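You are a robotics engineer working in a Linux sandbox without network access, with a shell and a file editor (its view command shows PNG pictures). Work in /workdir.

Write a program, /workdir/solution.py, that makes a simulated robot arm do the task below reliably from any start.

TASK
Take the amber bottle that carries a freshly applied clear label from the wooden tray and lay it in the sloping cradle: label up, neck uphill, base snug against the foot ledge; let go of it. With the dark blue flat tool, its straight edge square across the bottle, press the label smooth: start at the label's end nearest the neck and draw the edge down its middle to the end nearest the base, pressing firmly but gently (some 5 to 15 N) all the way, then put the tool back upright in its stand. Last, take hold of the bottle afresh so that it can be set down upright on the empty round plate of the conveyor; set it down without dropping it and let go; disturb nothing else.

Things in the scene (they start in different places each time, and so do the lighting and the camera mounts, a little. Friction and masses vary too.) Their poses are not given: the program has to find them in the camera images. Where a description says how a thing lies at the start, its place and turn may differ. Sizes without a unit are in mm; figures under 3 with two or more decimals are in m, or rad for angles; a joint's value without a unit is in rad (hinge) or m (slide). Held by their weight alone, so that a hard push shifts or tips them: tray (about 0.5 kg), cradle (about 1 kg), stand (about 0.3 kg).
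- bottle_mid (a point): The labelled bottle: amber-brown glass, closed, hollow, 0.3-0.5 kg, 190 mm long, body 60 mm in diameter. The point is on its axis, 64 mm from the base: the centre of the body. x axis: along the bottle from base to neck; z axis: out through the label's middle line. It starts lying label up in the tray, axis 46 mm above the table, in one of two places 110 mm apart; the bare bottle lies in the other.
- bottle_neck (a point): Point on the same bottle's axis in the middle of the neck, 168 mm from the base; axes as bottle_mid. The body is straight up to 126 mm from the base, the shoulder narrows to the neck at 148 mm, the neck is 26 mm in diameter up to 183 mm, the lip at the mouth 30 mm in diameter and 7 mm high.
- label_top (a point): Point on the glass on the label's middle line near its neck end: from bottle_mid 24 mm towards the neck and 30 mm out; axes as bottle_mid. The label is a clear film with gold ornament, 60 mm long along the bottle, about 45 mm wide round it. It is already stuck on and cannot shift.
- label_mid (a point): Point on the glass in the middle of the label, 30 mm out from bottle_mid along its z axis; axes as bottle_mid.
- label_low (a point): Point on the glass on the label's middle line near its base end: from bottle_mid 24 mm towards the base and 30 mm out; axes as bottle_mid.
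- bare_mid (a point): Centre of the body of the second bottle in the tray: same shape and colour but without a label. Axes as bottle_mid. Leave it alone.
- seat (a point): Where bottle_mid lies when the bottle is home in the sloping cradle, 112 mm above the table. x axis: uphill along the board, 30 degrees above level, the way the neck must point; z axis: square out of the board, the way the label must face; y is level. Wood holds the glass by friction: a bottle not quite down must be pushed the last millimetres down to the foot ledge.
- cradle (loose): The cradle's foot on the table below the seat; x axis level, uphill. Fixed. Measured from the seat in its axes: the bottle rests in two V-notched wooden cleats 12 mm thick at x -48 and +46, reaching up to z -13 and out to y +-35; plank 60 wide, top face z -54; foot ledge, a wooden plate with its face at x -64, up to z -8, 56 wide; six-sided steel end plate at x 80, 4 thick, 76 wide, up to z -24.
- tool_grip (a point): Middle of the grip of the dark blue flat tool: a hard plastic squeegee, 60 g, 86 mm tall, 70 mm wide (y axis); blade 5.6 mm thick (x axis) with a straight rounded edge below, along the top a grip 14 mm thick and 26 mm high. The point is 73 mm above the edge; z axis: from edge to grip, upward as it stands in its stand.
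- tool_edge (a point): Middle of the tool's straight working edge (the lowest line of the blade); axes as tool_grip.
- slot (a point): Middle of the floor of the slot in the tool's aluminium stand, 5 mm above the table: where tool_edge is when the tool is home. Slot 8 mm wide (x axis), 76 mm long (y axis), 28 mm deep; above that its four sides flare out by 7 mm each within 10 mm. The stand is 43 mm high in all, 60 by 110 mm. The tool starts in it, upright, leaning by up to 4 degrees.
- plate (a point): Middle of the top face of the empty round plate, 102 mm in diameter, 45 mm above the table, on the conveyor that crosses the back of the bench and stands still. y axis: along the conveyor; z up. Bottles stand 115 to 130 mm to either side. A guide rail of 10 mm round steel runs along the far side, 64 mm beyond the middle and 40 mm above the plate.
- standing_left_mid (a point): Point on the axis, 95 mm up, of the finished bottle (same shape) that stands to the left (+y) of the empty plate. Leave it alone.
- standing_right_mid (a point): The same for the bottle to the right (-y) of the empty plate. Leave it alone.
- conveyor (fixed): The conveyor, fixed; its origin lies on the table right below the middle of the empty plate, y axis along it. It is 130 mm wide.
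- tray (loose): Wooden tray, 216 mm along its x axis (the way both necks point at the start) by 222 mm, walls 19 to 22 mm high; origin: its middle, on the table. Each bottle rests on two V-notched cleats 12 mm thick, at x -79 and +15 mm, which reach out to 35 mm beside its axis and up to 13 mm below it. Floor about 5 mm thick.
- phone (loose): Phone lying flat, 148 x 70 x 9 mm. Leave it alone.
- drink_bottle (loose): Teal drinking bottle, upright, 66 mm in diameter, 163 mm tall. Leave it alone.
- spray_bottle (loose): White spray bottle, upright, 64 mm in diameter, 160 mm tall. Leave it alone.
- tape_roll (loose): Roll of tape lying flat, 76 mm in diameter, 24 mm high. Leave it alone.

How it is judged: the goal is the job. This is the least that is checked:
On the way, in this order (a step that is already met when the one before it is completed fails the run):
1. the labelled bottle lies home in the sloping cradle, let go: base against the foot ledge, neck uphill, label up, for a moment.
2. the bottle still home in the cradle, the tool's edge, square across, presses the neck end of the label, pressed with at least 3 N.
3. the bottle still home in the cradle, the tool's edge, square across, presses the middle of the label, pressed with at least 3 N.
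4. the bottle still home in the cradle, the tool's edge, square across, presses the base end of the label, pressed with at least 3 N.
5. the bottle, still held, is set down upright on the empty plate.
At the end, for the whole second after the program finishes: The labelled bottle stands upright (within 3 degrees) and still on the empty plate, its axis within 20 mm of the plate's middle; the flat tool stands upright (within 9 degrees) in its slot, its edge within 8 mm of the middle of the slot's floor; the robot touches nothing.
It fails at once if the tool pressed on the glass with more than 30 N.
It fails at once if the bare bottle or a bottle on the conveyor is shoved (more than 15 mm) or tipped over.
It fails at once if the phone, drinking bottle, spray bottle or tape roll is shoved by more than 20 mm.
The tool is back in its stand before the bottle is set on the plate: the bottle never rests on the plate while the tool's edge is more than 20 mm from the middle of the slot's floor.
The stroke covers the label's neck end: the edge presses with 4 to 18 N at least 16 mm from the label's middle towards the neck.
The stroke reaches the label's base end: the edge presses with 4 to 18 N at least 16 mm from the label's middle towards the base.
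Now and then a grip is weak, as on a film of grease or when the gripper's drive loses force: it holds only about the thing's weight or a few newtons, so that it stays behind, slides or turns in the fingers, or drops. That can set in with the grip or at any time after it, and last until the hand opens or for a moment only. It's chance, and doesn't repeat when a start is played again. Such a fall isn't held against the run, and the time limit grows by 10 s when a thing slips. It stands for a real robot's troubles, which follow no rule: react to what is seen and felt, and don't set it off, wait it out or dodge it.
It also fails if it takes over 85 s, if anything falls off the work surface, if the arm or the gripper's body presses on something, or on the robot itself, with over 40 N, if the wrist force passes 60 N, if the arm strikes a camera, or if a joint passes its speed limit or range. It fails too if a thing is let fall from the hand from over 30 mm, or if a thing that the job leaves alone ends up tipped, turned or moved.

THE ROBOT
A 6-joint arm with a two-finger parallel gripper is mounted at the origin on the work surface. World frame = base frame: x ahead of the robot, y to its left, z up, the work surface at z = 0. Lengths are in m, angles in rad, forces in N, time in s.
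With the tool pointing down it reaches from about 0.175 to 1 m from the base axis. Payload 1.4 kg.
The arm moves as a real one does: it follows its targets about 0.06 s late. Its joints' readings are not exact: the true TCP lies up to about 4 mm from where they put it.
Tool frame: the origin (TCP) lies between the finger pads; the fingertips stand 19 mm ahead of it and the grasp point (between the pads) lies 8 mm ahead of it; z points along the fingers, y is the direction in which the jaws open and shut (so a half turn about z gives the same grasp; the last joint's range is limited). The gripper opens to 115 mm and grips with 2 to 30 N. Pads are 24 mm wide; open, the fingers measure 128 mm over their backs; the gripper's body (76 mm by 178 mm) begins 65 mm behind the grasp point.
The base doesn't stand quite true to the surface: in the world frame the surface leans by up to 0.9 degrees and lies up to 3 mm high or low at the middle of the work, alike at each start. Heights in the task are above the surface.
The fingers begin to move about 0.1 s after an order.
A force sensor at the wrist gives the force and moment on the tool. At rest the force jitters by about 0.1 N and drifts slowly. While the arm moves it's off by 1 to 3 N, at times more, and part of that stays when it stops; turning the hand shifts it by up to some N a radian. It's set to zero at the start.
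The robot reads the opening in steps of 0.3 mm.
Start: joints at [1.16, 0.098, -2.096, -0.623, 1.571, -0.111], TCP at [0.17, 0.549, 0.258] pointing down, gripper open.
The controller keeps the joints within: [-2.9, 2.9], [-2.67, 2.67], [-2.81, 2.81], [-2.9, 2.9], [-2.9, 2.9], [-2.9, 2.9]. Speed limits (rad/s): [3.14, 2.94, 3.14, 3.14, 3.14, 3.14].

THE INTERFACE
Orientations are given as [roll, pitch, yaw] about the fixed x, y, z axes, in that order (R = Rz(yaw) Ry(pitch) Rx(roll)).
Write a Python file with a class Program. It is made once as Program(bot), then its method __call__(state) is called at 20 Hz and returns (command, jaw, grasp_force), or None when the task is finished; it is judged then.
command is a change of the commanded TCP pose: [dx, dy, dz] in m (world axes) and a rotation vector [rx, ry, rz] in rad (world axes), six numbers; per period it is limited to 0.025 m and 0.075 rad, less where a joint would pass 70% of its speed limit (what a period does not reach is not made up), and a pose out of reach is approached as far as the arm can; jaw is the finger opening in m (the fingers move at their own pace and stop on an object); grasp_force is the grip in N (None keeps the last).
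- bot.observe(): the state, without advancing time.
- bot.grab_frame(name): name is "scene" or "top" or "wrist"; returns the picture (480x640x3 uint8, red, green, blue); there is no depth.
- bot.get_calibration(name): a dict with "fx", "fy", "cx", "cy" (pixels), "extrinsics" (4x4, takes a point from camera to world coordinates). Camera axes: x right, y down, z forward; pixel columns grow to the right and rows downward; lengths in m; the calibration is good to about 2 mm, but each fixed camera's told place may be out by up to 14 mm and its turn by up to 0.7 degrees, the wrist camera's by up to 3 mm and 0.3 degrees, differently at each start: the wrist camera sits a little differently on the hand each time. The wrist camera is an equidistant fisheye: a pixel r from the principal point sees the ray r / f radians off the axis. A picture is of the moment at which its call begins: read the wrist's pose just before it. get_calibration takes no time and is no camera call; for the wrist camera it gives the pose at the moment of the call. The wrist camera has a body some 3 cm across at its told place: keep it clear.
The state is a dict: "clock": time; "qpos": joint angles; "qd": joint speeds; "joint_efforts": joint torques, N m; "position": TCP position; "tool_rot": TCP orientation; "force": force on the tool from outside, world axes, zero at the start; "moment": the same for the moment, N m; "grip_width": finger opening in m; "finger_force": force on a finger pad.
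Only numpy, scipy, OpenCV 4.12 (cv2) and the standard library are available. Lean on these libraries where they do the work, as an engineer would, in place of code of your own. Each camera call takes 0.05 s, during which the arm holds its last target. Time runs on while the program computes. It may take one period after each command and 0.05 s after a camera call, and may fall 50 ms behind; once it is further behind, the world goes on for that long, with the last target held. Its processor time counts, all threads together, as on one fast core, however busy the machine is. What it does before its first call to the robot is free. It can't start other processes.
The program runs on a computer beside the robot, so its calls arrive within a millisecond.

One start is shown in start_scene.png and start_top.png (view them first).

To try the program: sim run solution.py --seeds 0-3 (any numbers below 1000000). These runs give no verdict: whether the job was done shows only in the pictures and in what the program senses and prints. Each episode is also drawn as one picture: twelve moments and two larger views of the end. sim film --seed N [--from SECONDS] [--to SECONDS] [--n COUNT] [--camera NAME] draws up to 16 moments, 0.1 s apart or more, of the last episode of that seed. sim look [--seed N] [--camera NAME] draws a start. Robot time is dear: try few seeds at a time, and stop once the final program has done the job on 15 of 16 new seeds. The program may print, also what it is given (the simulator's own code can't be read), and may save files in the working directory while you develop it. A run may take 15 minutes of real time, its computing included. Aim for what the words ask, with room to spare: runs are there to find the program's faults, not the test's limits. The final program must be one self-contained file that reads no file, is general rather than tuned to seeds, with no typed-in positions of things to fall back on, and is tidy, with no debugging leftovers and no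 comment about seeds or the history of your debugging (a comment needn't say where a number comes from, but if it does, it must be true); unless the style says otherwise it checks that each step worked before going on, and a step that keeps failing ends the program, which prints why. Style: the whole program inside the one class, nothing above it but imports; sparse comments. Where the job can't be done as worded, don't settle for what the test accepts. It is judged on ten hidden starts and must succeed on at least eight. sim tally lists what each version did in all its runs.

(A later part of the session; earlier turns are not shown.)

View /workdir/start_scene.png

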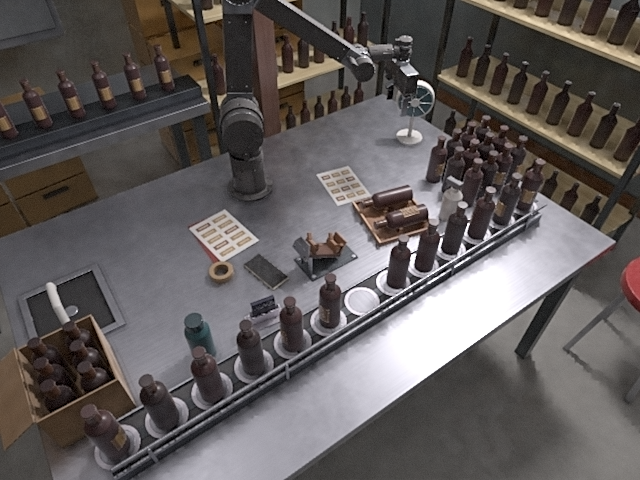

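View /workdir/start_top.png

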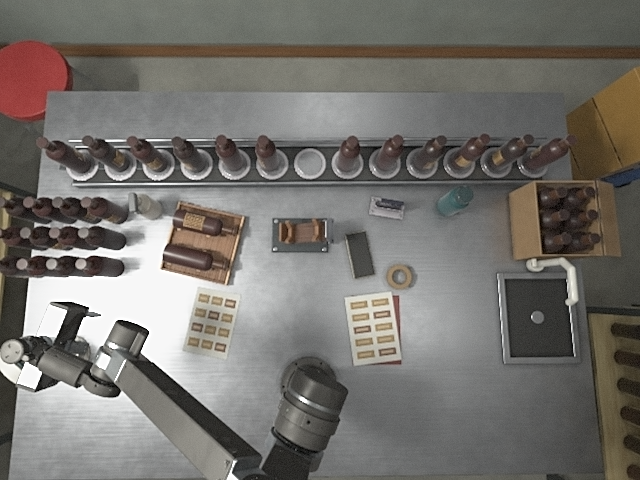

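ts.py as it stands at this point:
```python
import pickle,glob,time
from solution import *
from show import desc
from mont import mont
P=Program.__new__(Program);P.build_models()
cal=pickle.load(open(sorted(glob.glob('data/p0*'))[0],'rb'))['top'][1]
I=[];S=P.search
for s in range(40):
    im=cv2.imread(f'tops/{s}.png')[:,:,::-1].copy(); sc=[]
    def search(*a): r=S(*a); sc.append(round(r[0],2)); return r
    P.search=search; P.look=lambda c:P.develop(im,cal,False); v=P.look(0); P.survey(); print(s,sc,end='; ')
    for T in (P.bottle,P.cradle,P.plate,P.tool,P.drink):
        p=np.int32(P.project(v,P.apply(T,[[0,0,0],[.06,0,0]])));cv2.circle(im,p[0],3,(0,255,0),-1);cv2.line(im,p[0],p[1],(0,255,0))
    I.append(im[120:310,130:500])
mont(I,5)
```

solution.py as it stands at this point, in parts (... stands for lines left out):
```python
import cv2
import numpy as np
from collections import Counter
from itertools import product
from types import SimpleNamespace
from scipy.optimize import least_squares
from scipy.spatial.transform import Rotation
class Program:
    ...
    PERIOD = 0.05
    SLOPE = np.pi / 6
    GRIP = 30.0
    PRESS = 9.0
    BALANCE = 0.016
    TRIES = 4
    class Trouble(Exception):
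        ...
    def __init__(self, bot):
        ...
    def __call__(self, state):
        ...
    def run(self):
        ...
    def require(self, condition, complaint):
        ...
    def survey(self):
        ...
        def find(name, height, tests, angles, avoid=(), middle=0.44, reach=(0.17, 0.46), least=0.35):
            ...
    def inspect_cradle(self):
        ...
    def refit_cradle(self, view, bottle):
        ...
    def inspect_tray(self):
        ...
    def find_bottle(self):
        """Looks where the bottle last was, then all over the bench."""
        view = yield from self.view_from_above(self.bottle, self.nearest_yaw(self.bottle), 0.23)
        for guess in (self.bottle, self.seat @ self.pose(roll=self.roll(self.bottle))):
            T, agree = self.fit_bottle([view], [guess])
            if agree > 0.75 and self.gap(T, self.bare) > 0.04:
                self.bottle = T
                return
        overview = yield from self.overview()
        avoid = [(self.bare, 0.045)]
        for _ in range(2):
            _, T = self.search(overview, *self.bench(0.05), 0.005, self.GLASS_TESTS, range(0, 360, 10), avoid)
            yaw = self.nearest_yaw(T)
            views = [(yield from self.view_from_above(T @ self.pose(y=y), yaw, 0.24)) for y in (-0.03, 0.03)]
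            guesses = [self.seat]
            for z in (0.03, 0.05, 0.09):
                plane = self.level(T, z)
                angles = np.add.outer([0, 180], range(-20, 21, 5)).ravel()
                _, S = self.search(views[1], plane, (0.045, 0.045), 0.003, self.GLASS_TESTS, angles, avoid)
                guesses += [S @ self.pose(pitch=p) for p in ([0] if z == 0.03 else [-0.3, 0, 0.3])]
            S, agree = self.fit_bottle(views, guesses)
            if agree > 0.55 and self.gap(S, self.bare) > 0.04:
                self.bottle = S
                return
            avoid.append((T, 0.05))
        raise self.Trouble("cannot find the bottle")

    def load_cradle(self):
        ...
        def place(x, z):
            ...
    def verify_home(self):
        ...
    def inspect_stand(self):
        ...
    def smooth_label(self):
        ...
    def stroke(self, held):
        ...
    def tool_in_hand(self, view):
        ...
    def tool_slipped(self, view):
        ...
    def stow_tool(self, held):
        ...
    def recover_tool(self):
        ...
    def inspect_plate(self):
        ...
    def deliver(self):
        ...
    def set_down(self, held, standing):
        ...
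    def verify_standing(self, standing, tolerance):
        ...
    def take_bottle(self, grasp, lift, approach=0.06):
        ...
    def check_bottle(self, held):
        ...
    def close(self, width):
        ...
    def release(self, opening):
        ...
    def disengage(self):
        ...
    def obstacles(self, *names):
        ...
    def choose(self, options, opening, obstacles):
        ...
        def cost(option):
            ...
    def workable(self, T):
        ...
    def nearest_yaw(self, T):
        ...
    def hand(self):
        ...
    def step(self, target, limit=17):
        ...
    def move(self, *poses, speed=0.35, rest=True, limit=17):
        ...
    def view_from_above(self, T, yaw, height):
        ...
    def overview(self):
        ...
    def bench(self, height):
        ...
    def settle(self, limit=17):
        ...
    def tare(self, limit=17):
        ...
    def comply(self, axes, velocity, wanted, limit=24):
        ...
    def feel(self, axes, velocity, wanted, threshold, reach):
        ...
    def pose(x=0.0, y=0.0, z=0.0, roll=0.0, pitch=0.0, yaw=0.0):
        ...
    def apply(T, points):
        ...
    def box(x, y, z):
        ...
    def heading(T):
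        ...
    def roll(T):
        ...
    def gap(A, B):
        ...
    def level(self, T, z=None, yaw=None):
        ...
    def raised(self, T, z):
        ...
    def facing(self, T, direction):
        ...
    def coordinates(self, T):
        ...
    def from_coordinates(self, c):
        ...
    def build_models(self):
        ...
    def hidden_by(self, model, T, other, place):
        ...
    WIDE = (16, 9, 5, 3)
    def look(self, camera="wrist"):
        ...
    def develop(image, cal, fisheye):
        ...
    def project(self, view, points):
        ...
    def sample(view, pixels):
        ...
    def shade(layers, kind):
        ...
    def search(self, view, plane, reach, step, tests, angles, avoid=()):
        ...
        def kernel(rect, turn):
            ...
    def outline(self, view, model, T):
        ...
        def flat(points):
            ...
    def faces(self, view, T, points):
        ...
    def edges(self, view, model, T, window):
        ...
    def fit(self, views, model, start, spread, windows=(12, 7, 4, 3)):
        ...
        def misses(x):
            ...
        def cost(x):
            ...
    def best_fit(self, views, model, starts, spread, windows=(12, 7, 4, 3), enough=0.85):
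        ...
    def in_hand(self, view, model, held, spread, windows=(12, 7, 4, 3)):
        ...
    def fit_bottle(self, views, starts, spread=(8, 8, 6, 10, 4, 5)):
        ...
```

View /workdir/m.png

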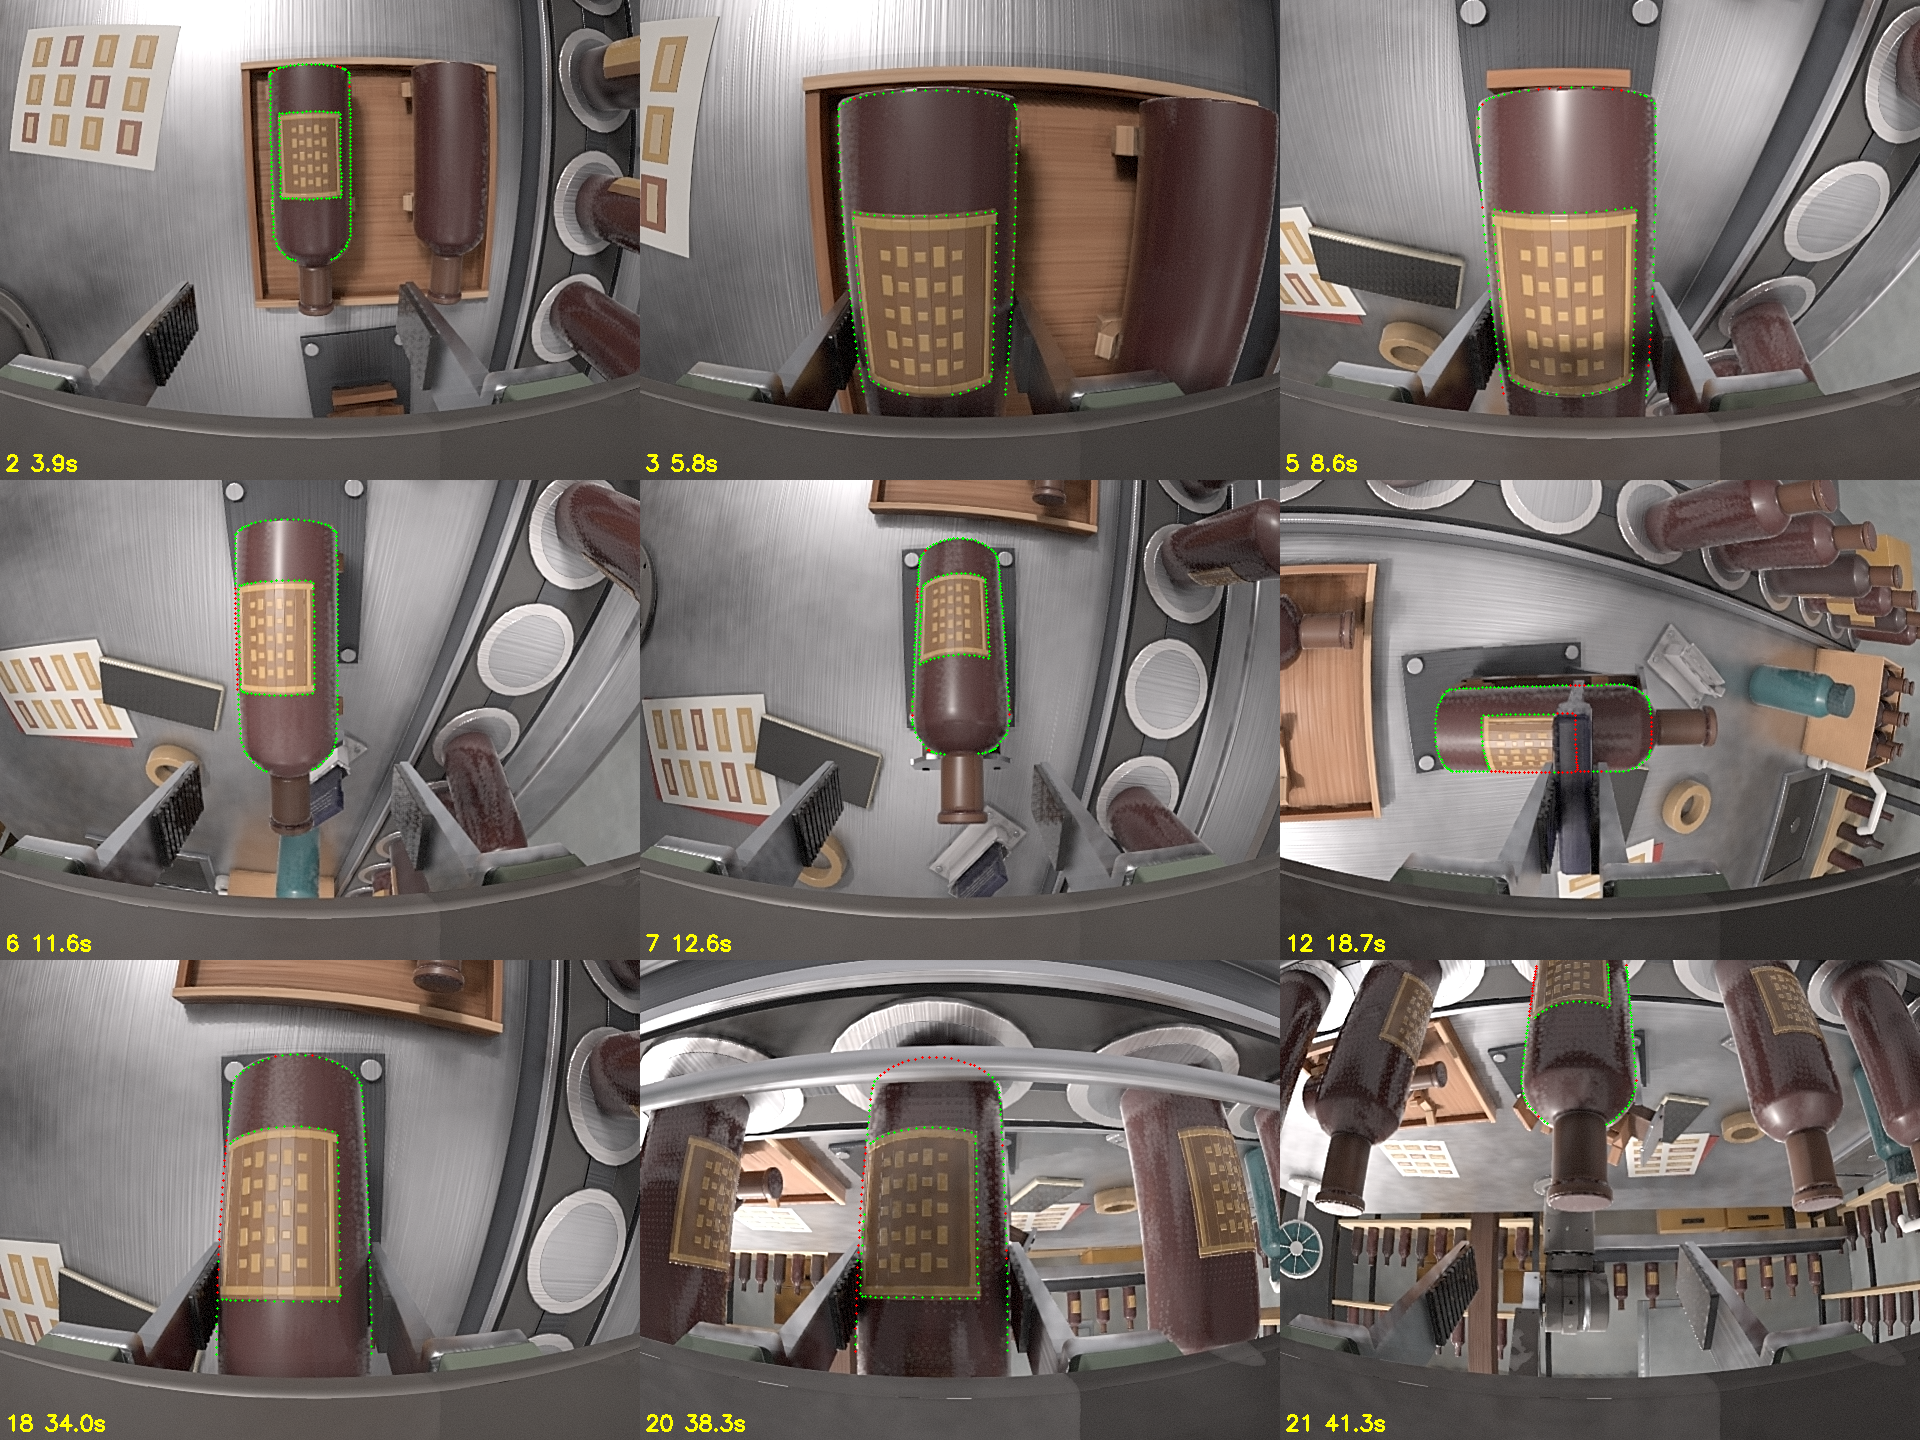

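```bash
cd /workdir; python3 - <<'E'
s=open('solution.py').read()
s=s.replace('''            views = [(yield from self.view_from_above(T @ self.pose(y=y), yaw, 0.24)) for y in (-0.03, 0.03)]
''','''            views = []
            for side in (-0.03, 0.03):
                views.append((yield from self.view_from_above(T @ self.pose(y=side), yaw, 0.24)))
''')
open('solution.py','w').write(s)
E
python3 ts.py
```

View /workdir/m.png

```text
0 [0.84, 0.91, 0.85, 0.85, 0.75]; 1 [0.75, 0.9, 0.88, 0.87, 0.73]; 2 [0.85, 0.88, 0.84, 0.87, 0.73]; 3 [0.75, 0.88, 0.9, 0.85, 0.74]; 4 [0.75, 0.93, 0.89, 0.86, 0.73]; 5 [0.79, 0.88, 0.88, 0.79, 0.77]; 6 [0.7, 0.84, 0.83, 0.77, 0.67]; 7 [0.79, 0.92, 0.88, 0.84, 0.7]; 8 [0.88, 0.93, 0.87, 0.87, 0.67]; 9 [0.88, 0.91, 0.92, 0.88, 0.76]; 10 [0.65, 0.86, 0.83, 0.88, 0.76]; 11 [0.88, 0.93, 0.92, 0.85, 0.72]; 12 [0.84, 0.89, 0.78, 0.92, 0.54]; 13 [0.57, 0.81, 0.75, 0.82, 0.67]; 14 [0.85, 0.91, 0.85, 0.9, 0.62]; 15 [0.76, 0.7, 0.82, 0.78, 0.33]; 16 [0.88, 0.93, 0.84, 0.89, 0.67]; 17 [0.63, 0.87, 0.76, 0.79, 0.72]; 18 [0.88, 0.92, 0.85, 0.9, 0.73]; 19 [0.8, 0.88, 0.9, 0.89, 0.6]; 20 [0.87, 0.91, 0.89, 0.82, 0.54]; 21 [0.63, 0.88, 0.71, 0.86, 0.71]; 22 [0.77, 0.91, 0.81, 0.84, 0.7]; 23 [0.82, 0.92, 0.93, 0.9, 0.65]; 24 [0.81, 0.82, 0.82, 0.88, 0.74]; 25 [0.76, 0.85, 0.81, 0.84, 0.4]; 26 [0.8, 0.88, 0.84, 0.84, 0.69]; 27 [0.86, 0.93, 0.88, 0.88, 0.67]; 28 [0.86, 0.92, 0.91, 0.89, 0.62]; 29 [0.76, 0.88, 0.92, 0.9, 0.71]; 30 [0.79, 0.88, 0.82, 0.91, 0.58]; 31 [0.87, 0.91, 0.89, 0.85, 0.73]; 32 [0.82, 0.9, 0.9, 0.82, 0.76]; 33 [0.85, 0.92, 0.93, 0.84, 0.75]; 34 [0.74, 0.81, 0.79, 0.83, 0.31]; 35 [0.76, 0.88, 0.73, 0.81, 0.69]; 36 [0.76, 0.89, 0.73, 0.82, 0.6]; 37 [0.86, 0.92, 0.89, 0.84, 0.78]; 38 [0.8, 0.89, 0.73, 0.84, 0.5]; 39 [0.84, 0.91, 0.9, 0.94, 0.56];
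```

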